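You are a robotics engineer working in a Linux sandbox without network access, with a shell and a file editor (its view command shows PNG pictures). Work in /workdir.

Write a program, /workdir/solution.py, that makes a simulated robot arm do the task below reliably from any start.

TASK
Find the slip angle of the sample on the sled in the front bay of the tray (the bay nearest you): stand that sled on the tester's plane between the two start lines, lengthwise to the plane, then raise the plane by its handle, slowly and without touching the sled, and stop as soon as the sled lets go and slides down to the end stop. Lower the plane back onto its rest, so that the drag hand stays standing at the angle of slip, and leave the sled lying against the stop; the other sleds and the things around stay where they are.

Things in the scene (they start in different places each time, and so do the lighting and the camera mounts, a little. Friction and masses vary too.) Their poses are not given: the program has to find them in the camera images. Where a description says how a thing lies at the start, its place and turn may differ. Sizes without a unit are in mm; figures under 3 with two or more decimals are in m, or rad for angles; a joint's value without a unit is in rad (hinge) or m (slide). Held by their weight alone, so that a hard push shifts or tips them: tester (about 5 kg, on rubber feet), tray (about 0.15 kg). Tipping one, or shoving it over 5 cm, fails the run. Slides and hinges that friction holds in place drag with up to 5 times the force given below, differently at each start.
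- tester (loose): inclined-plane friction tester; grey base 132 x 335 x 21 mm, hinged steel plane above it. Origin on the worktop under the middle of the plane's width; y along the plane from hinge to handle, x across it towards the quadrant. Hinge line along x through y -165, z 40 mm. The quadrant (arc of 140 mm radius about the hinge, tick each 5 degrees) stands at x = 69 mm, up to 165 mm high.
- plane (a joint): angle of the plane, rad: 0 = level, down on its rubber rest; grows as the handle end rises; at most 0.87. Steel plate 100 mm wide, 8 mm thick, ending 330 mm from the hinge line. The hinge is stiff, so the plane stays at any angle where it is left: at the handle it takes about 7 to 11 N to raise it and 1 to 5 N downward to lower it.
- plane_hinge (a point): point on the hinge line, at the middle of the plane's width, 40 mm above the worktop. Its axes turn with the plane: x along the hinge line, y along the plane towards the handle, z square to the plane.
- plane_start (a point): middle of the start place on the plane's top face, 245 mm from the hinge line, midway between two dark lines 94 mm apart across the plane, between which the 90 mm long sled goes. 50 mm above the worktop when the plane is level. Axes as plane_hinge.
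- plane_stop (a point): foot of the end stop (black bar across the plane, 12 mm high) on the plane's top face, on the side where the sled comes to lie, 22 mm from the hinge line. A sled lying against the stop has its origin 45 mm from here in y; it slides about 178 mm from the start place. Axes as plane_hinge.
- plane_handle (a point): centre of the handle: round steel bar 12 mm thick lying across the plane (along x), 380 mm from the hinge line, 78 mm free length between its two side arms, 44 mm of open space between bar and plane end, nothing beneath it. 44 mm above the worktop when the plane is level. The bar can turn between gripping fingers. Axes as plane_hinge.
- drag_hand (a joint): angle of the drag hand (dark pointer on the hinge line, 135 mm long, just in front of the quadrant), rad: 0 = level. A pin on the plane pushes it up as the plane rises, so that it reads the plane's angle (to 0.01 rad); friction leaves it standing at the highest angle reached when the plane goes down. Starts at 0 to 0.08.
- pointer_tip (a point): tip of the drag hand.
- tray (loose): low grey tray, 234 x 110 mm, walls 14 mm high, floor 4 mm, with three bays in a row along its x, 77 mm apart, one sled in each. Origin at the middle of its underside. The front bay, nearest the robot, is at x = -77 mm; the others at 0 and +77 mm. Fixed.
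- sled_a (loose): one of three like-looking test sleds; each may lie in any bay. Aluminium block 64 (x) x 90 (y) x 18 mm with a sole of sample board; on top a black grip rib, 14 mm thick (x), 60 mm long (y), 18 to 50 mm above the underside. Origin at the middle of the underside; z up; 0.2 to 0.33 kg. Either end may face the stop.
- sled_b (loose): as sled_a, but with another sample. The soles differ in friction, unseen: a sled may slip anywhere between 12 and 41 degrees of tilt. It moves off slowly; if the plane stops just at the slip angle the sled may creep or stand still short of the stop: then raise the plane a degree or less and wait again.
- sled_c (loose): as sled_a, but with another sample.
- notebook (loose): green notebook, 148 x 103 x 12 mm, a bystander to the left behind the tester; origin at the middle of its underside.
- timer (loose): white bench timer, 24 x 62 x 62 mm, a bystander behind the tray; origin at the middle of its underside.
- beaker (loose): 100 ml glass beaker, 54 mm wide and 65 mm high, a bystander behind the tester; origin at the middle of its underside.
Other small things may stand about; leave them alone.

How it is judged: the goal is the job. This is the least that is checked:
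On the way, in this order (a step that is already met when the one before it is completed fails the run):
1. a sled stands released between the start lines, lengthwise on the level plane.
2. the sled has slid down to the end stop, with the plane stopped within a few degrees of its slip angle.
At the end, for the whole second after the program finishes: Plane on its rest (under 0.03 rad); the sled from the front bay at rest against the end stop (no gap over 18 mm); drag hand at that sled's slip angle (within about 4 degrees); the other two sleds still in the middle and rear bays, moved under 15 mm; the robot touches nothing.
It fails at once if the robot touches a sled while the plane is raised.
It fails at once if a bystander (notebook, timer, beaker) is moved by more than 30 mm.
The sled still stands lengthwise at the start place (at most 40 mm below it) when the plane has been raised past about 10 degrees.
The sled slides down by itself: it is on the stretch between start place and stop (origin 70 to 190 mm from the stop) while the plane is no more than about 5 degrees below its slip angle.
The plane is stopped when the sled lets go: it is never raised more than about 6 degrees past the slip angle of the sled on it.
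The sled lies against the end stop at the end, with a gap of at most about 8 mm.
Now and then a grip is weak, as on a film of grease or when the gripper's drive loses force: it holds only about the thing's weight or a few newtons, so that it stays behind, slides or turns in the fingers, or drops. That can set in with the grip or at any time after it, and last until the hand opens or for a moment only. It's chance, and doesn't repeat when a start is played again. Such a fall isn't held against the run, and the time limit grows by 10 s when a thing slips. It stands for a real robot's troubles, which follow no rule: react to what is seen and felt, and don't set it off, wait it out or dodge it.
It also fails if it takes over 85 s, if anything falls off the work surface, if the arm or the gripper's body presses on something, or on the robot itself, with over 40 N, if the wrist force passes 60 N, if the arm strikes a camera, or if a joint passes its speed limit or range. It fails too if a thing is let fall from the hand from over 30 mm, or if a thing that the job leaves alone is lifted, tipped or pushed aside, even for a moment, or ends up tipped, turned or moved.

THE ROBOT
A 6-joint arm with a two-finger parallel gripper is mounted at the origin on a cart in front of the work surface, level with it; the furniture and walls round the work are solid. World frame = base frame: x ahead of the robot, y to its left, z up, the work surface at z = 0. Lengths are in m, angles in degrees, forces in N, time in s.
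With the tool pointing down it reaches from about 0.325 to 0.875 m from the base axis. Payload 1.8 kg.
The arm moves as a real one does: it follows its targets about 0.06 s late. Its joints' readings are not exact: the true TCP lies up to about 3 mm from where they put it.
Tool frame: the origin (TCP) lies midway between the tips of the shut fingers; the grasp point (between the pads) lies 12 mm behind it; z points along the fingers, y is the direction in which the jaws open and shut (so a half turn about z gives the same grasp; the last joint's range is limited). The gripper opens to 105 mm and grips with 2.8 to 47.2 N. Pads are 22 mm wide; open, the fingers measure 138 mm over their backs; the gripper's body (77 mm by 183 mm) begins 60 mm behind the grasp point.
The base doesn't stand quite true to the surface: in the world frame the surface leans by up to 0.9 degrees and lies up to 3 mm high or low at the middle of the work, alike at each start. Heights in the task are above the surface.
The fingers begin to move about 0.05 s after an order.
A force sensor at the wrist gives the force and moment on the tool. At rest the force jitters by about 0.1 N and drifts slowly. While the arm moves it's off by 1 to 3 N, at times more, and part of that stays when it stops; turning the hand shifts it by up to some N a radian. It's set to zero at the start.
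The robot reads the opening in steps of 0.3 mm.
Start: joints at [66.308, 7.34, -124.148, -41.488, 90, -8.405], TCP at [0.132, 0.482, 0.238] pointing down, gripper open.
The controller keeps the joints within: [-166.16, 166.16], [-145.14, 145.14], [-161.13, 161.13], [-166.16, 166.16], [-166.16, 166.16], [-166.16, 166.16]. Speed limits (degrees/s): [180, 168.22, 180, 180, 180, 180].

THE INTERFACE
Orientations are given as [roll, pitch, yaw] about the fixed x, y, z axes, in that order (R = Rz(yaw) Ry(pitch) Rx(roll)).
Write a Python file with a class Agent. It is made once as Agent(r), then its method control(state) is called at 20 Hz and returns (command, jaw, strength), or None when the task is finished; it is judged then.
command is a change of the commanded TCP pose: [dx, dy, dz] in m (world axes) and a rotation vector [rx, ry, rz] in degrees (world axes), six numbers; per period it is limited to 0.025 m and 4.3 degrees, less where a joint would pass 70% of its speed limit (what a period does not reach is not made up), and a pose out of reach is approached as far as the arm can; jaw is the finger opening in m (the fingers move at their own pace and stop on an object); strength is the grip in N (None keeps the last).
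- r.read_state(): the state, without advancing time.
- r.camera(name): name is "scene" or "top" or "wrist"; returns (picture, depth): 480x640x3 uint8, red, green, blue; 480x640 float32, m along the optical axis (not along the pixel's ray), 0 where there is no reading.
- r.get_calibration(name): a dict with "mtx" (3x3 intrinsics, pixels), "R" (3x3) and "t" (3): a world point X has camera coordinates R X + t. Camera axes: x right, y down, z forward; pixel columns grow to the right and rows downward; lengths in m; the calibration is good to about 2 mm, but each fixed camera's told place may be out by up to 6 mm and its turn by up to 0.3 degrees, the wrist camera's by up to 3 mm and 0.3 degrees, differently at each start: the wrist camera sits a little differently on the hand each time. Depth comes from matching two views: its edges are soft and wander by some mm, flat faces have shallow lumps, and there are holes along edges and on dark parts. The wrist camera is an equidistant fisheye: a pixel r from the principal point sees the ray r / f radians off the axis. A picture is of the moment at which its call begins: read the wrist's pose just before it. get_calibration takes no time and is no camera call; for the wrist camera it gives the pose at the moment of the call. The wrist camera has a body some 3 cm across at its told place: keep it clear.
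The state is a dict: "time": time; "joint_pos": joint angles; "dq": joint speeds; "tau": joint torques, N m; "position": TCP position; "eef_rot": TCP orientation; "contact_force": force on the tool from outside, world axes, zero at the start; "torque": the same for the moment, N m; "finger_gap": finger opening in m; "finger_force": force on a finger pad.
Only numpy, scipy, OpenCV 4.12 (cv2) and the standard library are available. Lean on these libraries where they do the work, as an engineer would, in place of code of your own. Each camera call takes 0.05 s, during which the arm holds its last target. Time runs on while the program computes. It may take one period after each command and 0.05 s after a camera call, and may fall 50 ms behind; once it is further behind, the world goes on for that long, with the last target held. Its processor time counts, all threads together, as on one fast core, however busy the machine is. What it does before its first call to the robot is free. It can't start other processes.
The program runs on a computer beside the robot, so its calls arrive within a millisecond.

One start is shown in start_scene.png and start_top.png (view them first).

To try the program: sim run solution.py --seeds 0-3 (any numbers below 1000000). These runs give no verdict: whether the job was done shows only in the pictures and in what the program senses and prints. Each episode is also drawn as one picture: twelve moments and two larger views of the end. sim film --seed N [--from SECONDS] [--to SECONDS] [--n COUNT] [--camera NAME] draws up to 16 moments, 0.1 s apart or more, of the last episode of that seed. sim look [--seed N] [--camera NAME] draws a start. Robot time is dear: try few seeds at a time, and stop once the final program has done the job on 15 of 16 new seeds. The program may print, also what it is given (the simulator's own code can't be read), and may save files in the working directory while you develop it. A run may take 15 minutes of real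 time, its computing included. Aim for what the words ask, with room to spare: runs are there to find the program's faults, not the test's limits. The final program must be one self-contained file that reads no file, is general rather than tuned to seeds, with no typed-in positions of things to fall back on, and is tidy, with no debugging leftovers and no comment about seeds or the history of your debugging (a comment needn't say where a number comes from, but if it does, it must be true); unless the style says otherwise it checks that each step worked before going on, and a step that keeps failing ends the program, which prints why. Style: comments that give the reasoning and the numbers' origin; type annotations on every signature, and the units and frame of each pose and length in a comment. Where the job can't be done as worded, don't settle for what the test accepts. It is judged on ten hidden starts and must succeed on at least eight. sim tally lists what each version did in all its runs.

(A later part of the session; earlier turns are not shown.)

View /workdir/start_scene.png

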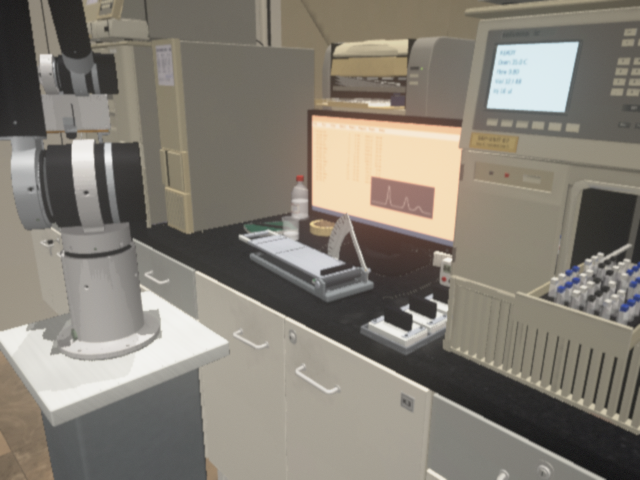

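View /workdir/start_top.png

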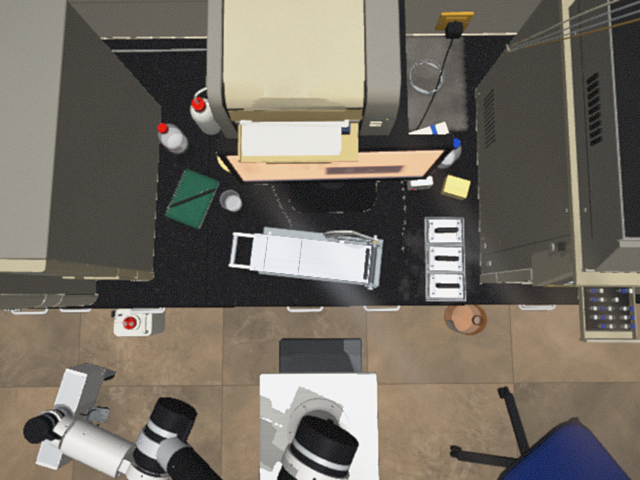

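```bash
cd /workdir; cat > an.py <<'E'
import pickle,sys,numpy as np
np.set_printoptions(suppress=True,precision=2,linewidth=170)
D=pickle.load(open(sys.argv[1],'rb'));E=D['E']
w=[e for e in E if e[0]=='w']
for e in w[:-25:12]+w[-25:]+[e for e in E if e[0]=='t']:print(e[0],np.array(e[1:]))
if len(sys.argv)>2:
  for l in D['L']:
    if any(float(a)<l['time']<float(b) for a,b in zip(sys.argv[2::2],sys.argv[3::2])):print(round(l['time'],2),l['position']*1000,(l['position']-l['goal'])*1000,l['contact_force'],round(l['finger_gap']*1000,1),round(l['finger_force'],1),np.degrees([l['angle'],l['lead']]),l['give'][:2]*1000)
E
python3 an.py d/r443_-62.pkl 12.5 21.5 53.5 57; python3 an.py d/r478_-171.pkl
```

```bash
cd /workdir; cat > vw.py <<'E'
import pickle,sys,numpy as np,cv2
D=pickle.load(open(sys.argv[1],'rb'));ims=[]
for d in D['V'][int(sys.argv[2]):][:12]:
    i=d['grey'].copy();cv2.putText(i,f"{d['t']:.1f}",(5,470),0,1,255,2);ims.append(i)
while len(ims)%3:ims.append(ims[0]*0)
cv2.imwrite('d/a.png',np.vstack([np.hstack(ims[i:i+3]) for i in range(0,len(ims),3)]))
E
python3 vw.py d/r443_-62.pkl 2
```

View /workdir/d/a.png

```text
w [21.91 -0.04  0.2   0.5  -0.07 -3.46 -8.71 11.28]
w [ 23.11   2.11   3.56   0.75   0.25  10.92   4.43 -10.8 ]
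w [ 24.31   6.51   8.36   0.5    0.62   3.75   2.64 -11.25]
w [ 25.56   9.37  10.84   0.75   1.01  -7.6   -4.19 -10.67]
w [ 26.76  11.31  12.4    0.5    1.11  -4.84  -2.03 -10.84]
w [ 27.96  13.13  13.96   0.75   1.27  -2.46   2.32 -11.08]
w [ 29.16  14.77  15.52   0.75   1.18  -0.74   2.39 -10.81]
w [ 30.36  16.3   17.08   1.     1.41   0.39   2.11 -10.69]
w [ 31.56  17.86  18.64   1.     1.5    2.1    2.65 -10.59]
w [ 32.76  19.33  20.2    1.     1.51   8.31   7.87 -10.18]
w [ 33.96  20.65  21.76   1.25   1.68   3.04   2.84 -10.4 ]
w [ 35.16  22.16  23.32   1.     1.71   2.02   1.97 -10.65]
w [ 36.36  23.68  24.88   1.5    1.88   2.11   2.27 -10.44]
w [ 37.56  25.25  26.44   1.5    1.84   1.38   1.82 -10.52]
w [ 38.76  26.8   28.     1.75   1.98   1.39   2.09 -10.87]
w [39.96 28.33 29.56  1.75  2.28  0.14  1.87 -9.92]
w [ 41.16  29.9   31.12   2.25   2.36   0.33   1.61 -10.32]
w [42.36 31.47 32.68  2.25  2.39  0.41  1.76 -9.86]
w [ 43.56  33.03  34.24   2.25   2.54   0.04   1.8  -10.04]
w [ 44.46  34.21  35.41   2.5    2.53  -0.19   1.77 -10.05]
w [ 44.56  34.34  35.54   2.25   2.58  -0.31   1.42 -10.27]
w [ 44.66  34.48  35.67   2.25   2.52  -0.15   1.73 -10.44]
w [ 44.76  34.6   35.8    2.5    2.56   0.1    1.99 -10.18]
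w [44.86 34.74 35.93  2.5   2.58 -0.55  2.13 -9.93]
w [44.96 34.89 36.06  2.5   2.5  -0.41  1.62 -9.99]
w [45.06 34.99 36.19  2.5   2.66 -0.2   1.81 -9.96]
w [ 45.16  35.14  36.32   2.75   2.56  -0.33   2.16 -10.07]
w [45.26 35.27 36.45  2.5   2.56 -0.6   1.64 -9.78]
w [ 45.36  35.4   36.58   2.5    2.55  -0.29   2.02 -10.27]
w [ 45.46  35.5   36.71   2.5    2.7   -0.22   2.03 -10.29]
w [ 45.56  35.66  36.84   2.5    2.57   0.03   1.46 -10.14]
w [ 45.66  35.77  36.97   2.5    2.66  -0.12   1.61 -10.14]
w [ 45.76  35.91  37.1    2.25   2.6   -0.35   1.6  -10.5 ]
w [ 45.86  36.01  37.23   2.75   2.82  -0.4    2.07 -10.01]
w [ 45.96  36.17  37.36   2.5    2.73  -0.41   1.97 -10.07]
w [ 46.06  36.31  37.49   2.75   2.63  -0.56   2.11 -10.05]
w [46.16 36.43 37.62  2.75  2.72 -0.15  1.72 -9.68]
w [ 46.26  36.56  37.75   2.75   2.7   -0.42   1.63 -10.06]
w [ 46.36  36.7   37.88   3.     2.66  -0.22   1.46 -10.28]
w [46.46 36.82 38.01  3.    2.7  -0.24  1.49 -9.87]
w [ 46.56  36.97  38.14   2.75   2.64  -0.44   1.36 -10.57]
w [ 46.66  37.08  38.27   2.75   2.7   -0.37   1.8  -10.63]
w [46.76 37.2  38.4   3.    2.82 -1.1   2.25 -9.93]
w [46.86 37.35 38.53  4.25  2.77 -0.78  1.96 -9.76]
t [ 25.36   9.11  10.58   0.5    0.    -7.11  -2.97 -10.86]
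t [47.01 37.47 38.53 11.75  0.   -0.58  1.37 -9.75]
t [47.16 37.51 38.53 20.    0.   -0.74  1.4  -9.65]
t [47.31 37.49 38.53 32.    0.   -0.62  1.46 -9.75]
t [47.46 37.5  38.53 48.75  0.   -0.72  1.43 -9.5 ]
t [47.61 37.49 38.53 68.75  0.   -0.78  1.43 -9.41]
t [47.76 37.48 38.53 92.75  0.   -0.85  1.38 -9.26]
t [ 47.91  37.5   38.53 117.25   0.    -0.85   1.36  -9.14]
t [ 48.06  37.51  38.53 150.5    0.    -0.9    1.35  -8.89]
t [ 48.21  37.48  38.53 180.75   0.    -1.43   0.54  -8.88]
t [ 48.36  37.49  38.53 182.75   0.    -1.13   1.31  -7.68]
t [ 48.51  37.5   38.53 183.25   0.    -1.16   1.35  -7.61]
t [ 48.66  37.49  38.53 183.     0.    -1.21   1.3   -7.71]
t [ 48.81  37.5   38.53 183.5    0.    -1.18   1.37  -7.67]
t [ 48.96  37.5   38.53 180.75   0.    -1.23   1.38  -7.69]
t [ 49.11  37.48  38.53 180.5    0.    -1.12   1.44  -7.75]
t [ 56.16   0.01   0.71 178.75   0.     0.06   0.07   0.13]
12.51 [477.   182.63  81.26] [-1.16  1.26  0.72] [ 0.31 -0.65 -2.78] 13.9 34.9 [0. 0.] [0. 0.]
12.56 [476.72 182.64  80.53] [-1.45  1.3   1.14] [ 0.2  -0.34 -2.65] 13.9 34.9 [0. 0.] [0. 0.]
12.61 [476.27 182.58  79.35] [-1.92  1.28  1.41] [ 0.1  -0.69 -2.72] 13.9 34.9 [0. 0.] [0. 0.]
12.66 [475.58 182.44  77.56] [-2.62  1.17  1.24] [ 0.29 -0.47 -2.36] 13.9 34.9 [0. 0.] [0. 0.]
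12.71 [475.48 182.41  75.94] [-2.73  1.19  1.21] [ 0.1  -0.51 -2.34] 13.9 34.9 [0. 0.] [0. 0.]
12.76 [475.97 182.53  74.61] [-2.26  1.34  1.29] [ 0.58 -0.25 -2.19] 13.9 34.9 [0. 0.] [0. 0.]
12.81 [476.25 182.59  73.02] [-1.98  1.43  0.78] [ 0.07  0.4  -2.26] 13.9 34.9 [0. 0.] [0. 0.]
12.86 [476.35 182.62  71.4 ] [-1.88  1.47 -0.13] [-0.03  0.78 -2.69] 13.9 34.9 [0. 0.] [0. 0.]
12.91 [476.41 182.63  70.08] [-1.83  1.49 -1.08] [-0.22  0.17 -3.25] 13.9 34.9 [0. 0.] [0. 0.]
12.96 [476.49 182.65  69.25] [-1.75  1.51 -1.78] [ 0.27 -0.39 -3.06] 13.9 34.9 [0. 0.] [0. 0.]
13.01 [476.64 182.68  68.96] [-1.61  1.55 -2.04] [ 0.06  0.02 -3.14] 13.9 34.9 [0. 0.] [0. 0.]
13.06 [476.85 182.73  69.11] [-1.4   1.6  -1.89] [ 0.16 -0.15 -2.66] 13.9 34.9 [0. 0.] [0. 0.]
13.11 [476.97 182.76  69.24] [-1.27  1.63 -1.76] [ 0.27 -0.08 -2.83] 13.9 34.9 [0. 0.] [0. 0.]
13.16 [477.02 182.77  69.28] [-1.22  1.64 -1.72] [ 0.06 -0.11 -2.91] 13.9 34.9 [0. 0.] [0. 0.]
13.21 [477.05 182.78  69.31] [-1.19  1.65 -1.69] [ 0.04 -0.19 -2.95] 13.9 34.9 [0. 0.] [0. 0.]
13.26 [477.08 182.79  69.34] [-1.16  1.65 -1.66] [ 0.04  0.07 -2.81] 13.9 34.9 [0. 0.] [0. 0.]
13.31 [477.09 182.79  69.35] [-1.15  1.66 -1.64] [ 0.01 -0.08 -2.91] 13.9 34.9 [0. 0.] [0. 0.]
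13.36 [477.09 182.79  69.35] [-1.15  1.66 -1.65] [ 0.04 -0.16 -2.78] 13.9 34.9 [0. 0.] [0. 0.]
13.41 [477.09 182.79  69.35] [-1.15  1.66 -1.64] [ 0.04 -0.11 -2.94] 13.9 34.9 [0. 0.] [0. 0.]
13.46 [477.1  182.79  69.35] [-1.15  1.65 -1.64] [-0.01 -0.2  -2.85] 13.9 34.9 [0. 0.] [0. 0.]
13.51 [477.1  182.79  69.35] [-1.15  1.65 -1.64] [ 0.12 -0.   -2.86] 13.9 34.9 [0. 0.] [0. 0.]
13.56 [477.22 182.82  69.67] [-1.02  1.69 -1.33] [ 0.05 -0.02 -2.93] 13.9 34.9 [0. 0.] [0. 0.]
13.61 [477.53 182.89  70.46] [-0.71  1.76 -0.54] [-0.23 -0.78 -2.91] 13.9 34.9 [0. 0.] [0. 0.]
13.66 [477.53 182.89  71.08] [-0.72  1.76  0.09] [ 0.04 -0.18 -2.95] 13.9 34.9 [0. 0.] [0. 0.]
13.71 [477.45 182.87  71.58] [-0.79  1.74  0.58] [-0.27  0.2  -3.06] 13.9 34.9 [0. 0.] [0. 0.]
13.76 [477.67 182.42  71.99] [-0.57  1.29  0.99] [-0.06 -0.07 -3.09] 13.9 34.9 [0. 0.] [0. 0.]
13.81 [477.97 181.66  72.13] [-0.27  0.52  1.13] [ 0.1  -0.24 -2.75] 13.9 34.9 [0. 0.] [0. 0.]
13.86 [478.24 180.86  72.1 ] [-0.   -0.27  1.1 ] [ 0.22 -0.42 -3.56] 13.9 34.9 [0. 0.] [0. 0.]
13.91 [478.48 180.22  72.09] [ 0.24 -0.91  1.1 ] [ 0.07 -0.06 -2.83] 13.9 34.9 [0. 0.] [0. 0.]
13.96 [478.63 179.82  72.1 ] [ 0.39 -1.31  1.1 ] [ 0.17  0.05 -2.84] 13.9 34.9 [0. 0.] [0. 0.]
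14.01 [478.7  179.66  72.1 ] [ 0.45 -1.47  1.1 ] [ 0.   -0.24 -3.  ] 13.9 34.9 [0. 0.] [0. 0.]
14.06 [478.7  179.65  72.1 ] [ 0.46 -1.48  1.1 ] [ 0.1  -0.13 -2.99] 13.9 34.9 [0. 0.] [0. 0.]
14.11 [478.7  179.65  72.1 ] [ 0.46 -1.48  1.1 ] [ 0.23 -0.01 -3.04] 13.9 34.9 [0. 0.] [0. 0.]
14.16 [478.7  179.65  72.1 ] [ 0.45 -1.48  1.1 ] [ 0.12 -0.02 -3.03] 13.9 34.9 [0. 0.] [0. 0.]
14.21 [479.07 179.74  72.31] [ 0.83 -1.4   1.31] [-0.18 -0.18 -2.86] 13.9 34.9 [0. 0.] [0. 0.]
14.26 [479.5  179.83  72.52] [ 1.26 -1.3   2.02] [ 0.17  0.18 -2.53] 13.9 34.9 [0. 0.] [0. 0.]
14.31 [479.45 179.83  72.14] [ 1.21 -1.31  2.15] [ 0.57  0.36 -3.04] 13.9 34.9 [0. 0.] [0. 0.]
14.36 [479.04 179.73  71.12] [ 0.8  -1.4   1.62] [ 0.25 -0.24 -2.81] 13.9 34.9 [0. 0.] [0. 0.]
14.41 [478.66 179.64  69.88] [ 0.42 -1.49  0.89] [-0.11 -0.43 -3.34] 13.9 34.9 [0. 0.] [0. 0.]
14.46 [478.74 179.66  69.03] [ 0.5  -1.47  0.53] [-0.12  0.11 -3.01] 13.9 34.9 [0. 0.] [0. 0.]
14.51 [478.78 179.67  68.19] [ 0.53 -1.46  0.19] [-0.01 -0.25 -3.18] 13.9 34.9 [0. 0.] [0. 0.]
14.56 [478.79 179.67  67.45] [ 0.55 -1.46 -0.05] [-0.15  0.12 -3.2 ] 13.9 34.9 [0. 0.] [0. 0.]
14.61 [478.85 179.69  66.86] [ 0.61 -1.45 -0.14] [ 0.05  0.15 -2.87] 13.9 34.9 [0. 0.] [0. 0.]
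14.66 [479.06 179.72  66.63] [ 0.82 -1.41 -0.37] [-9.8  -2.75 11.02] 13.9 35.0 [0. 0.] [0. 0.]
14.71 [479.33 179.79  66.59] [ 1.09 -1.35 -0.41] [-11.55  -3.29  14.34] 13.9 35.0 [0. 0.] [0. 0.]
14.76 [479.38 179.84  66.4 ] [ 1.14 -1.29 -0.6 ] [-0.83  0.37  0.16] 18.1 0.0 [0. 0.] [0. 0.]
14.81 [479.37 179.81  66.27] [ 1.13 -1.32 -0.73] [-0.04  0.32 -0.15] 25.6 0.0 [0. 0.] [0. 0.]
14.86 [479.37 179.8   66.25] [ 1.13 -1.33 -0.74] [ 0.   -0.04 -0.02] 33.9 0.0 [0. 0.] [0. 0.]
14.91 [479.37 179.8   66.25] [ 1.13 -1.33 -0.9 ] [ 0.   -0.01  0.08] 37.8 0.0 [0. 0.] [0. 0.]
14.96 [479.37 179.81  66.26] [ 1.13 -1.33 -1.63] [-0.07  0.02  0.03] 39.2 0.0 [0. 0.] [0. 0.]
15.01 [479.37 179.81  66.26] [ 1.13 -1.33 -3.55] [0.03 0.04 0.04] 39.8 0.0 [0. 0.] [0. 0.]
15.06 [479.37 179.8   66.26] [ 1.13 -1.33 -7.29] [-0.03  0.    0.04] 40.0 0.0 [0. 0.] [0. 0.]
15.11 [479.33 179.79  66.53] [  1.09  -1.34 -13.11] [-0.2   0.37  0.26] 40.0 0.0 [0. 0.] [0. 0.]
15.16 [478.1  179.51  67.51] [ -0.16  -1.61 -20.74] [-0.08  0.32 -1.08] 40.0 0.0 [0. 0.] [0. 0.]
15.21 [476.77 179.21  71.16] [ -1.51  -1.84 -27.76] [ 0.78  1.3  -1.99] 40.0 0.0 [0. 0.] [0. 0.]
15.26 [475.91 179.02  78.11] [ -2.44  -1.89 -32.64] [-2.07  0.81 -1.74] 40.0 0.0 [0. 0.] [0. 0.]
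15.31 [476.03 179.04  88.37] [ -2.41  -1.64 -34.24] [-1.18 -0.4   0.55] 40.0 0.0 [0. 0.] [0. 0.]
15.36 [476.72 179.2  101.  ] [ -1.85  -1.21 -32.28] [-1.    1.69  0.72] 40.0 0.0 [0. 0.] [0. 0.]
15.41 [477.69 179.43 114.74] [ -1.02  -0.67 -27.15] [ 0.03 -0.54  1.12] 40.0 0.0 [0. 0.] [0. 0.]
15.46 [478.66 180.02 128.04] [ -0.19   0.24 -19.96] [-0.65 -0.17  0.98] 40.0 0.0 [0. 0.] [0. 0.]
15.51 [479.45 180.81 139.42] [  0.48   1.32 -12.34] [-1.16  0.58  1.46] 40.0 0.0 [0. 0.] [0. 0.]
15.56 [479.94 181.52 147.79] [ 0.86  2.24 -5.89] [-0.42  0.06  1.46] 40.0 0.0 [0. 0.] [0. 0.]
15.61 [480.02 182.09 152.79] [ 0.89  2.95 -1.64] [-0.13 -0.6   1.9 ] 40.0 0.0 [0. 0.] [0. 0.]
15.66 [479.65 182.26 154.58] [ 0.49  3.19 -0.  ] [0.25 0.4  0.82] 40.0 0.0 [0. 0.] [0. 0.]
15.71 [479.11 181.73 154.14] [-0.06  2.67 -0.44] [0.41 0.22 0.29] 40.0 0.0 [0. 0.] [0. 0.]
15.76 [478.76 181.03 153.54] [-0.41  1.97 -1.04] [0.12 0.43 0.28] 40.0 0.0 [0. 0.] [0. 0.]
15.81 [478.78 180.44 153.35] [-0.39  1.38 -1.24] [-0.01  0.26  0.31] 40.0 0.0 [0. 0.] [0. 0.]
15.86 [478.85 179.96 153.23] [-0.33  0.91 -1.35] [0.04 0.08 0.22] 40.0 0.0 [0. 0.] [0. 0.]
15.91 [478.88 179.59 153.13] [-0.29  0.53 -1.45] [0.19 0.4  0.06] 40.0 0.0 [0. 0.] [0. 0.]
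15.96 [478.91 179.29 153.05] [-0.27  0.24 -1.54] [0.36 0.12 0.2 ] 44.2 0.0 [0. 0.] [0. 0.]
16.01 [478.93 179.06 152.98] [-0.25  0.01 -1.6 ] [ 0.02 -0.1   0.08] 51.7 0.0 [0. 0.] [0. 0.]
16.06 [478.93 178.9  152.93] [-0.24 -0.16 -1.66] [0.01 0.18 0.17] 60.6 0.0 [0. 0.] [0. 0.]
16.11 [478.93 178.78 152.88] [-0.24 -0.28 -1.7 ] [-0.25  0.06  0.12] 70.1 0.0 [0. 0.] [0. 0.]
16.16 [479.21 178.76 153.06] [ 0.03 -0.29 -1.52] [-0.38  0.06 -0.14] 76.4 0.0 [0. 0.] [0. 0.]
16.21 [479.61 178.79 153.35] [ 0.43 -0.26 -1.24] [0.23 0.03 0.01] 78.7 0.0 [0. 0.] [0. 0.]
16.26 [479.74 178.79 153.44] [ 0.56 -0.26 -1.14] [ 0.1   0.02 -0.01] 79.5 0.0 [0. 0.] [0. 0.]
16.31 [479.75 178.78 153.44] [ 0.57 -0.28 -1.14] [0.04 0.02 0.16] 79.8 0.0 [0. 0.] [0. 0.]
16.36 [479.75 178.77 153.44] [ 0.57 -0.33 -1.14] [0.04 0.02 0.07] 80.1 0.0 [0. 0.] [0. 0.]
16.51 [479.76 178.78 153.44] [ 0.54 -0.54 -1.14] [ 0.08 -0.02  0.11] 80.1 0.0 [0. 0.] [0. 0.]
16.56 [479.75 178.78 153.44] [ 0.45 -1.11 -1.14] [0.07 0.02 0.08] 75.9 0.0 [0. 0.] [0. 0.]
16.61 [479.75 178.78 153.44] [ 0.28 -2.23 -1.14] [ 0.07  0.08 -0.05] 68.1 0.0 [0. 0.] [0. 0.]
16.66 [479.79 178.79 153.45] [ 0.04 -4.05 -1.14] [-0.03 -0.07 -0.48] 59.2 0.0 [0. 0.] [0. 0.]
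16.71 [480.33 178.9  153.79] [ 0.18 -6.55 -0.79] [-0.8  -0.4  -0.55] 50.0 0.0 [0. 0.] [0. 0.]
16.76 [481.42 179.17 154.61] [ 0.75 -9.69  0.03] [-0.97 -1.43  0.47] 40.9 0.0 [0. 0.] [0. 0.]
16.81 [482.58 180.53 155.72] [  1.29 -12.44   1.13] [-0.3  -1.16  0.34] 36.4 0.0 [0. 0.] [0. 0.]
16.86 [483.6  183.27 156.57] [  1.6  -14.36   1.98] [ 0.09 -1.11  0.7 ] 34.7 0.0 [0. 0.] [0. 0.]
16.91 [484.43 187.11 156.95] [  1.67 -15.53   2.37] [ 0.23 -1.83  2.79] 34.2 0.0 [0. 0.] [0. 0.]
16.96 [485.16 191.71 156.99] [  1.61 -16.11   2.41] [0.73 0.33 0.09] 34.2 0.0 [0. 0.] [0. 0.]
17.01 [485.88 196.82 156.88] [  1.54 -16.23   2.3 ] [ 1.73 -0.82 -0.16] 33.9 0.0 [0. 0.] [0. 0.]
17.06 [486.6  202.19 156.73] [  1.47 -16.09   2.15] [1.05 1.13 0.59] 33.9 0.0 [0. 0.] [0. 0.]
17.11 [487.34 207.66 156.62] [  1.41 -15.86   2.03] [ 0.12  1.36 -0.27] 33.9 0.0 [0. 0.] [0. 0.]
17.16 [488.17 212.83 156.55] [  1.44 -15.91   1.96] [-2.3  -0.33  1.19] 33.9 0.0 [0. 0.] [0. 0.]
17.21 [488.99 218.11 156.52] [  1.47 -15.86   1.94] [-1.35  0.65 -0.88] 33.9 0.0 [0. 0.] [0. 0.]
17.26 [489.82 223.35 156.53] [  1.5  -15.85   1.95] [0.42 0.7  0.08] 33.9 0.0 [0. 0.] [0. 0.]
17.31 [490.65 228.59 156.55] [  1.54 -15.85   1.97] [0.47 0.09 1.06] 33.9 0.0 [0. 0.] [0. 0.]
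17.36 [491.49 233.82 156.57] [  1.58 -15.84   1.99] [ 0.02  1.81 -0.39] 33.9 0.0 [0. 0.] [0. 0.]
17.41 [492.33 239.05 156.59] [  1.63 -15.85   2.01] [0.05 0.97 0.36] 33.9 0.0 [0. 0.] [0. 0.]
17.46 [493.17 244.28 156.6 ] [  1.67 -15.85   2.02] [-0.5  -0.63 -1.72] 33.9 0.0 [0. 0.] [0. 0.]
17.51 [494.   249.5  156.62] [  1.71 -15.86   2.04] [ 0.03 -0.49 -1.26] 33.9 0.0 [0. 0.] [0. 0.]
17.56 [494.84 254.72 156.63] [  1.75 -15.86   2.05] [0.97 0.8  0.47] 33.9 0.0 [0. 0.] [0. 0.]
17.61 [495.67 259.95 156.64] [  1.79 -15.87   2.06] [ 1.31 -0.64  1.96] 33.9 0.0 [0. 0.] [0. 0.]
17.66 [496.51 265.17 156.65] [  1.83 -15.87   2.07] [-1.47 -1.04  0.25] 33.9 0.0 [0. 0.] [0. 0.]
17.71 [497.35 270.4  156.67] [  1.88 -15.87   2.13] [-0.14 -1.7  -1.1 ] 33.9 0.0 [0. 0.] [0. 0.]
17.76 [498.19 275.62 156.68] [  1.93 -15.77   2.48] [-1.3  -1.62 -2.41] 33.9 0.0 [0. 0.] [0. 0.]
17.81 [499.05 280.84 156.68] [  2.05 -15.45   3.59] [0.59 0.27 0.29] 33.9 0.0 [0. 0.] [0. 0.]
17.86 [499.95 286.03 156.58] [  2.27 -14.75   5.97] [-0.86  0.92  1.59] 33.9 0.0 [0. 0.] [0. 0.]
17.91 [500.93 291.08 156.05] [  2.65 -13.59   9.93] [-0.75 -1.18  1.08] 33.9 0.0 [0. 0.] [0. 0.]
17.96 [501.7  295.73 154.31] [  2.95 -12.1   15.04] [-0.52 -0.3   0.79] 33.9 0.0 [0. 0.] [0. 0.]
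18.01 [501.4  299.41 149.78] [  2.28 -10.79  19.68] [-1.21 -0.93  1.5 ] 33.9 0.0 [0. 0.] [0. 0.]
18.06 [501.63 302.67 143.61] [ 2.27 -9.13 24.37] [ 0.26 -0.66  1.58] 33.9 0.0 [0. 0.] [0. 0.]
18.11 [502.38 305.42 135.57] [ 2.88 -7.33 27.89] [0.07 1.   0.66] 33.9 0.0 [0. 0.] [0. 0.]
18.16 [503.53 307.61 125.69] [ 3.96 -5.61 29.14] [ 0.81 -0.61  0.23] 33.9 0.0 [0. 0.] [0. 0.]
18.21 [504.84 309.19 114.58] [ 5.24 -4.19 27.66] [ 1.27 -0.82 -0.37] 33.9 0.0 [0. 0.] [0. 0.]
18.26 [505.88 310.12 102.99] [ 6.28 -3.29 23.5 ] [1.14 0.24 0.85] 33.9 0.0 [0. 0.] [0. 0.]
18.31 [506.43 310.48  92.02] [ 6.83 -2.93 17.55] [1.6  0.69 0.35] 33.9 0.0 [0. 0.] [0. 0.]
18.36 [506.   310.26  82.4 ] [ 6.39 -3.15 10.83] [ 0.49 -0.64 -0.44] 33.9 0.0 [0. 0.] [0. 0.]
18.41 [505.3  309.94  75.34] [ 5.7  -3.47  5.15] [-0.05 -0.02 -1.26] 33.9 0.0 [0. 0.] [0. 0.]
18.46 [504.88 309.64  71.36] [ 5.28 -3.77  1.63] [ 0.25  0.18 -0.52] 33.9 0.0 [0. 0.] [0. 0.]
18.51 [504.24 310.06  69.83] [ 4.64 -3.34  0.19] [ 0.21  0.45 -1.09] 33.9 0.0 [0. 0.] [0. 0.]
18.56 [503.71 310.83  69.91] [ 4.11 -2.58  0.27] [-0.08  0.32  0.07] 33.9 0.0 [0. 0.] [0. 0.]
18.61 [503.06 311.56  69.92] [ 3.46 -1.85  0.28] [-0.3  -0.26  0.04] 33.9 0.0 [0. 0.] [0. 0.]
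18.66 [502.29 312.09  69.73] [ 2.69 -1.32  0.09] [-0.19 -0.32  0.16] 33.9 0.0 [0. 0.] [0. 0.]
18.71 [501.63 312.49  69.55] [ 2.03 -0.92 -0.1 ] [-0.11 -0.01  0.18] 33.9 0.0 [0. 0.] [0. 0.]
18.76 [501.15 312.78  69.42] [ 1.55 -0.62 -0.22] [-0.11  0.11  0.11] 33.9 0.0 [0. 0.] [0. 0.]
18.81 [500.81 312.99  69.34] [ 1.21 -0.42 -0.31] [ 0.04 -0.06  0.14] 33.9 0.0 [0. 0.] [0. 0.]
18.86 [500.57 313.12  69.27] [ 0.97 -0.29 -0.37] [ 0.02  0.06 -0.02] 33.9 0.0 [0. 0.] [0. 0.]
18.96 [500.29 313.24  69.19] [ 0.69 -0.17 -0.45] [-0.02  0.09  0.03] 33.9 0.0 [0. 0.] [0. 0.]
19.01 [500.21 313.25  69.16] [ 0.61 -0.16 -0.44] [-0.12 -0.02 -0.09] 33.9 0.0 [-0. -0.] [0. 0.]
19.11 [500.12 313.25  69.14] [ 0.52 -0.17 -0.3 ] [-0.   -0.07  0.06] 33.9 0.0 [-0. -0.] [0. 0.]
19.16 [500.12 313.25  69.14] [ 0.51 -0.19  0.14] [-0.19 -0.01  0.01] 33.9 0.0 [-0. -0.] [0. 0.]
19.21 [500.18 313.28  69.22] [ 0.57 -0.2   1.08] [-0.24 -0.02  0.04] 33.9 0.0 [-0. -0.] [0. 0.]
19.26 [500.38 313.39  69.44] [ 0.76 -0.16  2.69] [-0.35 -0.42  0.01] 33.9 0.0 [-0. -0.] [0. 0.]
19.31 [500.71 313.58  69.52] [ 1.07 -0.07  4.76] [-0.09 -0.22  0.34] 33.9 0.0 [-0. -0.] [0. 0.]
19.36 [500.88 313.72  68.64] [ 1.22 -0.06  6.49] [-0.17 -0.01  0.09] 33.9 0.0 [-0. -0.] [0. 0.]
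19.41 [500.85 313.79  66.66] [ 1.16 -0.15  7.65] [-0.24  0.02 -0.34] 33.9 0.0 [-0. -0.] [0. 0.]
19.46 [500.64 313.8   63.66] [ 0.92 -0.31  8.21] [-0.17 -0.05 -0.19] 33.9 0.0 [-0. -0.] [0. 0.]
19.51 [500.29 313.77  59.85] [ 0.55 -0.53  8.22] [ 0.23 -0.8  -0.43] 33.9 0.0 [-0. -0.] [0. 0.]
19.56 [499.84 313.71  55.46] [ 0.06 -0.79  7.79] [ 0.45 -0.26 -0.45] 33.9 0.0 [-0. -0.] [0. 0.]
19.61 [499.3  313.63  50.75] [-0.5  -1.07  7.04] [ 0.03 -1.25 -0.23] 33.9 0.0 [-0. -0.] [0. 0.]
19.66 [498.72 313.53  45.94] [-1.11 -1.36  6.09] [ 0.54 -0.32 -0.32] 33.9 0.0 [-0. -0.] [0. 0.]
19.71 [498.12 313.43  41.22] [-1.74 -1.65  4.98] [-0.38 -0.8   0.12] 33.9 0.0 [-0. -0.] [0. 0.]
19.76 [497.51 313.32  36.72] [-2.38 -1.91  3.71] [-0.26 -0.54  0.27] 33.9 0.0 [-0. -0.] [0. 0.]
19.81 [496.91 313.2   32.56] [-3.   -2.17  2.25] [-0.02 -0.13  0.1 ] 33.9 0.0 [-0. -0.] [0. 0.]
19.86 [496.43 313.13  28.88] [-3.5  -2.34  0.69] [-1.1  -0.61 -0.73] 33.9 0.0 [-0. -0.] [0. 0.]
19.91 [496.79 313.43  26.27] [-3.15 -2.12 -0.41] [-1.16 -0.08 -0.69] 33.9 0.0 [-0. -0.] [0. 0.]
19.96 [497.49 313.87  24.54] [-2.45 -1.73 -1.18] [-0.2   0.27 -0.77] 33.9 0.0 [-0. -0.] [0. 0.]
20.01 [498.13 314.24  23.44] [-1.82 -1.38 -1.76] [-0.36 -0.7  -0.14] 33.9 0.0 [-0. -0.] [0. 0.]
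20.06 [498.63 314.52  22.9 ] [-1.32 -1.11 -2.07] [-0.29 -0.05 -0.04] 33.9 0.0 [-0. -0.] [0. 0.]
20.11 [499.07 314.76  22.87] [-0.88 -0.88 -2.05] [-0.2  -0.09 -0.19] 33.9 0.0 [-0. -0.] [0. 0.]
20.16 [499.46 314.96  23.15] [-0.49 -0.68 -1.76] [-0.07 -0.1   0.24] 33.9 0.0 [-0. -0.] [0. 0.]
20.21 [499.71 315.08  23.32] [-0.24 -0.56 -1.58] [-0.22  0.06 -0.08] 33.9 0.0 [-0. -0.] [0. 0.]
20.26 [499.82 315.13  23.39] [-0.13 -0.5  -1.51] [-0.24 -0.14 -0.01] 33.9 0.0 [-0. -0.] [0. 0.]
20.31 [499.89 315.17  23.44] [-0.06 -0.47 -1.47] [-0.21 -0.24  0.02] 33.9 0.0 [-0. -0.] [0. 0.]
20.36 [499.95 315.2   23.47] [-0.   -0.44 -1.43] [-0.35 -0.22 -0.05] 33.9 0.0 [-0. -0.] [0. 0.]
20.41 [500.   315.22  23.5 ] [ 0.05 -0.42 -1.4 ] [-0.23 -0.18 -0.12] 33.9 0.0 [-0. -0.] [0. 0.]
20.46 [500.04 315.24  23.53] [ 0.09 -0.4  -1.38] [-0.33 -0.06 -0.02] 33.9 0.0 [-0. -0.] [0. 0.]
20.51 [500.08 315.26  23.56] [ 0.13 -0.38 -1.35] [-0.4  -0.1  -0.14] 33.9 0.0 [-0. -0.] [0. 0.]
20.56 [500.11 315.27  23.57] [ 0.16 -0.36 -1.33] [-0.22 -0.15 -0.03] 33.9 0.0 [-0. -0.] [0. 0.]
20.61 [500.12 315.28  23.58] [ 0.17 -0.36 -1.32] [-0.23 -0.13 -0.06] 33.9 0.0 [-0. -0.] [0. 0.]
20.66 [500.12 315.28  23.58] [ 0.17 -0.36 -1.32] [-0.25 -0.18 -0.11] 33.9 0.0 [-0. -0.] [0. 0.]
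20.71 [500.13 315.28  23.59] [ 0.17 -0.35 -1.32] [-0.24 -0.16 -0.1 ] 33.9 0.0 [-0. -0.] [0. 0.]
20.76 [500.13 315.28  23.58] [ 0.18 -0.36 -1.32] [-0.31 -0.16 -0.06] 33.9 0.0 [-0. -0.] [0. 0.]
20.81 [500.08 315.34  23.59] [ 0.13 -0.29 -1.31] [-0.3  -0.25 -0.38] 33.9 0.0 [-0. -0.] [0. 0.]
20.86 [500.04 315.79  24.05] [ 0.09  0.15 -0.85] [-0.34 -0.52 -0.27] 33.9 0.0 [-0. -0.] [0. 0.]
20.91 [500.15 316.23  24.88] [ 0.2   0.6  -0.02] [-0.38 -0.13  0.37] 33.9 0.0 [-0. -0.] [0. 0.]
20.96 [500.06 316.37  25.48] [0.1  0.73 0.58] [ 0.07 -0.5  -0.01] 33.9 0.0 [-0. -0.] [0. 0.]
21.01 [500.2  316.44  26.12] [0.25 0.81 1.22] [0.14 0.1  0.29] 33.9 0.0 [-0. -0.] [0. 0.]
21.06 [500.36 316.52  26.57] [0.41 0.89 1.67] [-0.15  0.19  0.22] 33.9 0.0 [-0. -0.] [0. 0.]
21.11 [500.38 316.53  26.64] [0.43 0.9  1.74] [-0.22  0.08 -0.07] 33.9 0.0 [-0. -0.] [0. 0.]
21.16 [500.39 316.54  26.65] [0.44 0.9  1.75] [-0.17  0.04 -0.09] 33.9 0.0 [-0. -0.] [0. 0.]
21.21 [500.38 316.54  26.65] [0.43 0.9  1.75] [-0.26  0.04  0.04] 33.9 0.0 [-0. -0.] [0. 0.]
21.26 [500.38 316.53  26.65] [0.43 0.9  1.74] [-0.26  0.04 -0.09] 33.9 0.0 [-0. -0.] [0. 0.]
21.31 [500.38 316.53  26.64] [0.43 0.89 1.74] [-0.23 -0.01 -0.09] 33.9 0.0 [-0. -0.] [0. 0.]
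21.36 [500.38 316.53  26.65] [0.43 0.9  1.74] [-0.3  -0.02  0.04] 33.9 0.0 [-0. -0.] [0. 0.]
21.41 [500.38 316.53  26.64] [0.43 0.9  1.74] [-0.21 -0.11 -0.07] 33.9 0.0 [-0. -0.] [0. 0.]
21.46 [500.38 316.53  26.65] [0.43 0.9  1.74] [-0.18 -0.04 -0.07] 33.9 0.0 [-0. -0.] [0. 0.]
53.51 [501.09 315.18  48.01] [ 1.24 -6.23  7.06] [5.54 1.29 4.5 ] 11.1 45.0 [2.58 2.4 ] [-0.86  5.92]
53.61 [501.16 315.28  44.99] [ 1.15 -6.22  6.07] [4.78 1.81 3.96] 11.1 45.0 [2.11 2.1 ] [-0.74  5.97]
53.71 [501.21 315.35  42.49] [ 1.05 -6.24  5.25] [4.8  2.16 4.72] 11.1 45.0 [1.75 1.85] [-0.61  6.03]
53.81 [501.27 315.39  40.31] [ 0.99 -6.29  4.43] [3.78 2.63 4.65] 11.1 45.0 [1.41 1.64] [-0.53  6.1 ]
53.91 [501.18 315.55  37.94] [ 0.69 -5.94  3.08] [ 6.23 -6.89  4.31] 11.1 45.0 [1.06 1.49] [-0.29  5.94]
54.01 [501.19 315.57  35.89] [ 0.45 -5.74  1.91] [ 6.83 -6.76  4.54] 11.1 45.0 [0.75 1.36] [-0.03  5.78]
54.11 [501.2  315.58  34.76] [ 0.25 -5.54  1.66] [ 6.07 -6.85  4.67] 11.1 45.0 [0.59 1.23] [0.2  5.61]
54.21 [501.21 315.6   33.94] [ 0.08 -5.3   1.7 ] [ 5.41 -7.57  4.13] 11.1 45.0 [0.42 1.1 ] [0.41 5.41]
54.31 [501.18 315.6   33.02] [-0.14 -5.1   1.66] [ 5.37 -6.97  4.1 ] 11.1 45.0 [0.31 0.97] [0.62 5.23]
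54.41 [501.19 315.6   32.12] [-0.32 -4.89  1.63] [ 5.35 -7.15  4.18] 11.1 45.0 [0.17 0.84] [0.82 5.04]
54.51 [501.19 315.6   31.21] [-0.48 -4.69  1.59] [ 5.1  -6.79  4.32] 11.1 45.0 [0.01 0.71] [1.02 4.87]
54.61 [501.34 315.64  30.64] [-0.33 -4.66  1.02] [ -1.42 -11.3   14.31] 11.1 45.0 [-0.06  0.71] [1.02 4.87]
54.71 [501.49 315.67  30.44] [-0.18 -4.62  0.83] [ -7.42 -15.17  22.35] 11.1 45.0 [-0.06  0.71] [1.02 4.87]
54.76 [500.88 316.21  29.92] [-0.8  -4.08  0.3 ] [-1.68 -0.11 -0.42] 15.3 0.0 [-0.06  0.71] [1.02 4.87]
54.81 [500.71 316.18  29.44] [-0.96 -4.11 -0.18] [-0.71  0.2  -0.86] 22.8 0.0 [-0.06  0.71] [1.02 4.87]
54.86 [500.53 316.09  28.92] [-1.14 -4.21 -0.7 ] [-0.61 -0.05  0.18] 30.0 0.0 [-0.06  0.71] [1.02 4.87]
54.91 [500.41 316.03  28.42] [-1.27 -4.26 -1.26] [-0.77 -0.38 -0.47] 32.5 0.0 [-0.06  0.71] [1.02 4.87]
54.96 [500.68 316.44  28.31] [-0.99 -3.86 -1.69] [-0.12 -0.39  0.17] 33.6 0.0 [-0.06  0.71] [1.02 4.87]
55.01 [500.8  317.09  28.34] [-0.88 -3.21 -2.48] [-0.25 -0.34 -0.07] 33.9 0.0 [-0.06  0.71] [1.02 4.87]
55.06 [500.83 317.7   28.53] [-0.85 -2.6  -3.89] [-0.35 -0.06  0.06] 33.9 0.0 [-0.06  0.71] [1.02 4.87]
55.11 [500.76 318.11  28.63] [-0.91 -2.18 -6.41] [-0.31 -0.49  0.06] 33.9 0.0 [-0.06  0.71] [1.02 4.87]
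55.16 [500.54 318.31  28.59] [ -1.13  -1.99 -10.2 ] [-0.7  -0.36  0.08] 33.9 0.0 [-0.06  0.71] [1.02 4.87]
55.21 [499.68 318.07  28.76] [ -1.99  -2.23 -14.92] [-0.71 -0.54 -0.91] 33.9 0.0 [-0.06  0.71] [1.02 4.87]
55.26 [499.25 317.96  31.1 ] [ -2.43  -2.34 -18.48] [-0.67 -0.62 -1.15] 33.9 0.0 [-0.06  0.71] [1.02 4.87]
55.31 [499.59 318.17  36.16] [ -2.09  -2.12 -20.03] [-1.08 -0.24 -0.12] 33.9 0.0 [-0.06  0.71] [1.02 4.87]
55.36 [500.39 318.59  43.38] [ -1.29  -1.7  -19.67] [ 0.91 -1.4  -1.04] 33.9 0.0 [-0.06  0.71] [1.02 4.87]
55.41 [501.3  319.05  51.72] [ -0.38  -1.24 -17.95] [ 0.65 -0.04 -0.92] 33.9 0.0 [-0.06  0.71] [1.02 4.87]
55.46 [501.95 319.39  60.08] [  0.27  -0.91 -15.48] [ 1.44  0.24 -0.84] 33.9 0.0 [-0.06  0.71] [1.02 4.87]
55.51 [502.28 319.57  67.85] [  0.6   -0.73 -12.59] [ 0.48  0.18 -0.41] 33.9 0.0 [-0.06  0.71] [1.02 4.87]
55.56 [502.38 319.63  74.68] [ 0.7  -0.67 -9.52] [-0.24 -0.28 -0.25] 33.9 0.0 [-0.06  0.71] [1.02 4.87]
55.61 [502.24 319.57  80.2 ] [ 0.56 -0.72 -6.61] [ 0.3  -0.12 -0.65] 33.9 0.0 [-0.06  0.71] [1.02 4.87]
55.66 [501.98 319.45  84.31] [ 0.3  -0.84 -4.11] [-0.65 -0.09 -0.89] 33.9 0.0 [-0.06  0.71] [1.02 4.87]
55.71 [501.7  319.31  87.  ] [ 0.02 -0.98 -2.24] [-1.04 -0.01  0.35] 33.9 0.0 [-0.06  0.71] [1.02 4.87]
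55.76 [501.39 319.16  88.37] [-0.28 -1.13 -1.19] [-0.27  0.02  0.51] 33.9 0.0 [-0.06  0.71] [1.02 4.87]
55.81 [501.09 319.02  88.68] [-0.59 -1.28 -0.94] [-0.2  -0.12  0.35] 33.9 0.0 [-0.06  0.71] [1.02 4.87]
55.86 [500.79 318.87  88.38] [-0.89 -1.43 -1.24] [-0.44 -0.02  0.15] 33.9 0.0 [-0.06  0.71] [1.02 4.87]
55.91 [500.71 318.83  88.3 ] [-0.97 -1.47 -1.32] [-0.24  0.05  0.13] 33.9 0.0 [-0.06  0.71] [1.02 4.87]
55.96 [500.7  318.83  88.29] [-0.97 -1.47 -1.32] [-0.25 -0.02  0.15] 33.9 0.0 [-0.06  0.71] [1.02 4.87]
56.01 [500.7  318.83  88.3 ] [-0.97 -1.47 -1.32] [-0.17 -0.1   0.16] 33.9 0.0 [-0.06  0.71] [1.02 4.87]
56.06 [500.7  318.83  88.3 ] [-0.97 -1.47 -1.32] [-0.19 -0.15  0.05] 33.9 0.0 [-0.06  0.71] [1.02 4.87]
56.11 [500.7  318.82  88.29] [-0.98 -1.47 -1.33] [-0.13 -0.14  0.1 ] 33.9 0.0 [0.01 0.71] [1.02 4.87]
w [20.62  0.06  0.23  0.5  -0.35 -0.23 -0.1   0.45]
w [ 21.82   4.03   4.35   1.     0.05  -1.24  -9.4  -10.56]
w [ 23.02   8.44   8.49   0.75   0.68   3.72   4.31 -10.76]
w [ 24.27   9.65  10.05   0.75   0.97   6.93   4.34 -10.69]
w [ 25.47  10.98  11.61   1.     0.97  -1.58   4.34 -10.29]
w [ 26.67  12.53  13.17   1.     1.31  -3.03   1.82 -10.68]
w [ 27.87  14.2   14.73   1.     1.22  -3.03   1.07 -10.9 ]
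w [ 29.07  15.82  16.29   1.25   1.4   -2.93   0.94 -10.84]
w [ 29.67  16.64  17.07   1.     1.36  -3.69   2.03 -10.92]
w [ 29.77  16.77  17.2    1.     1.41  -3.6    1.83 -10.91]
w [ 29.87  16.91  17.33   1.25   1.37  -3.08   1.36 -10.58]
w [ 29.97  17.05  17.46   1.25   1.38  -2.32   1.27 -10.19]
w [ 30.07  17.18  17.59   1.25   1.46  -1.7    1.61 -10.78]
w [ 30.17  17.3   17.72   1.25   1.49  -3.35   1.4  -10.44]
w [ 30.27  17.43  17.85   1.25   1.46  -3.56   1.38 -10.76]
w [ 30.37  17.58  17.98   1.     1.36  -3.05   0.95 -10.75]
w [ 30.47  17.69  18.11   1.25   1.52  -2.63   0.48 -10.95]
w [ 30.57  17.86  18.24   1.25   1.33  -2.47   0.59 -11.07]
w [ 30.67  17.98  18.37   1.5    1.42  -2.98   1.37 -10.91]
w [ 30.77  18.09  18.5    1.25   1.61  -3.04   1.29 -10.32]
w [ 30.87  18.23  18.63   1.25   1.61  -2.97   2.29 -10.53]
w [ 30.97  18.38  18.76   1.25   1.49  -2.74   1.55 -10.52]
w [ 31.07  18.51  18.89   1.25   1.51  -2.27   1.1  -10.61]
w [ 31.17  18.64  19.02   1.5    1.57  -2.34   1.06 -10.63]
w [ 31.27  18.77  19.15   1.5    1.55  -2.26   1.29 -10.94]
w [ 31.37  18.91  19.28   1.5    1.51  -1.97   1.08 -11.12]
w [ 31.47  19.04  19.41   1.25   1.5   -2.04   1.15 -11.08]
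w [ 31.57  19.16  19.54   1.25   1.57  -2.01   1.16 -10.84]
w [ 31.67  19.3   19.67   1.25   1.54  -1.9    1.26 -10.85]
w [ 31.77  19.42  19.8    1.5    1.59  -2.33   1.5  -10.36]
w [ 31.87  19.54  19.93   1.75   1.7   -2.55   1.75 -10.88]
w [ 31.97  19.68  20.06   2.25   1.66  -2.21   1.44 -10.71]
w [ 32.07  19.83  20.19   3.75   1.58  -1.91   1.45 -10.71]
t [ 23.57   9.04   9.14   7.75   0.    10.51   5.29 -11.03]
t [ 32.22  19.95  20.19   7.     0.    -2.64   0.84 -10.55]
t [ 32.37  19.97  20.19  14.5    0.    -2.66   1.03 -10.54]
t [ 32.52  19.97  20.19  24.5    0.    -2.68   1.07 -10.5 ]
t [ 32.67  19.98  20.19  35.5    0.    -2.64   0.99 -10.44]
t [ 32.82  19.97  20.19  53.     0.    -2.68   1.06 -10.41]
t [ 32.97  19.96  20.19  70.     0.    -2.71   0.94 -10.24]
t [33.12 19.98 20.19 91.5   0.   -2.81  1.05 -9.98]
t [ 33.27  19.98  20.19 115.75   0.    -2.84   1.    -9.91]
t [ 33.42  19.97  20.19 141.25   0.    -2.94   1.01  -9.52]
t [ 33.57  19.98  20.19 171.75   0.    -2.94   0.93  -9.38]
t [ 33.72  19.98  20.19 180.5    0.    -3.53   2.15  -8.7 ]
t [ 33.87  19.99  20.19 180.5    0.    -3.53   2.09  -8.79]
t [ 34.02  19.98  20.19 180.5    0.    -3.51   2.11  -8.8 ]
t [ 34.17  19.99  20.19 180.5    0.    -3.6    2.13  -8.73]
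t [ 34.32  19.96  20.19 180.5    0.    -3.46   2.18  -8.81]
t [ 34.47  19.98  20.19 180.5    0.    -3.49   2.19  -8.74]
t [ 34.62  19.98  20.19 180.5    0.    -3.45   2.13  -8.88]
t [ 39.67   0.01  -0.65 178.75   0.     0.1    0.29   0.31]
```

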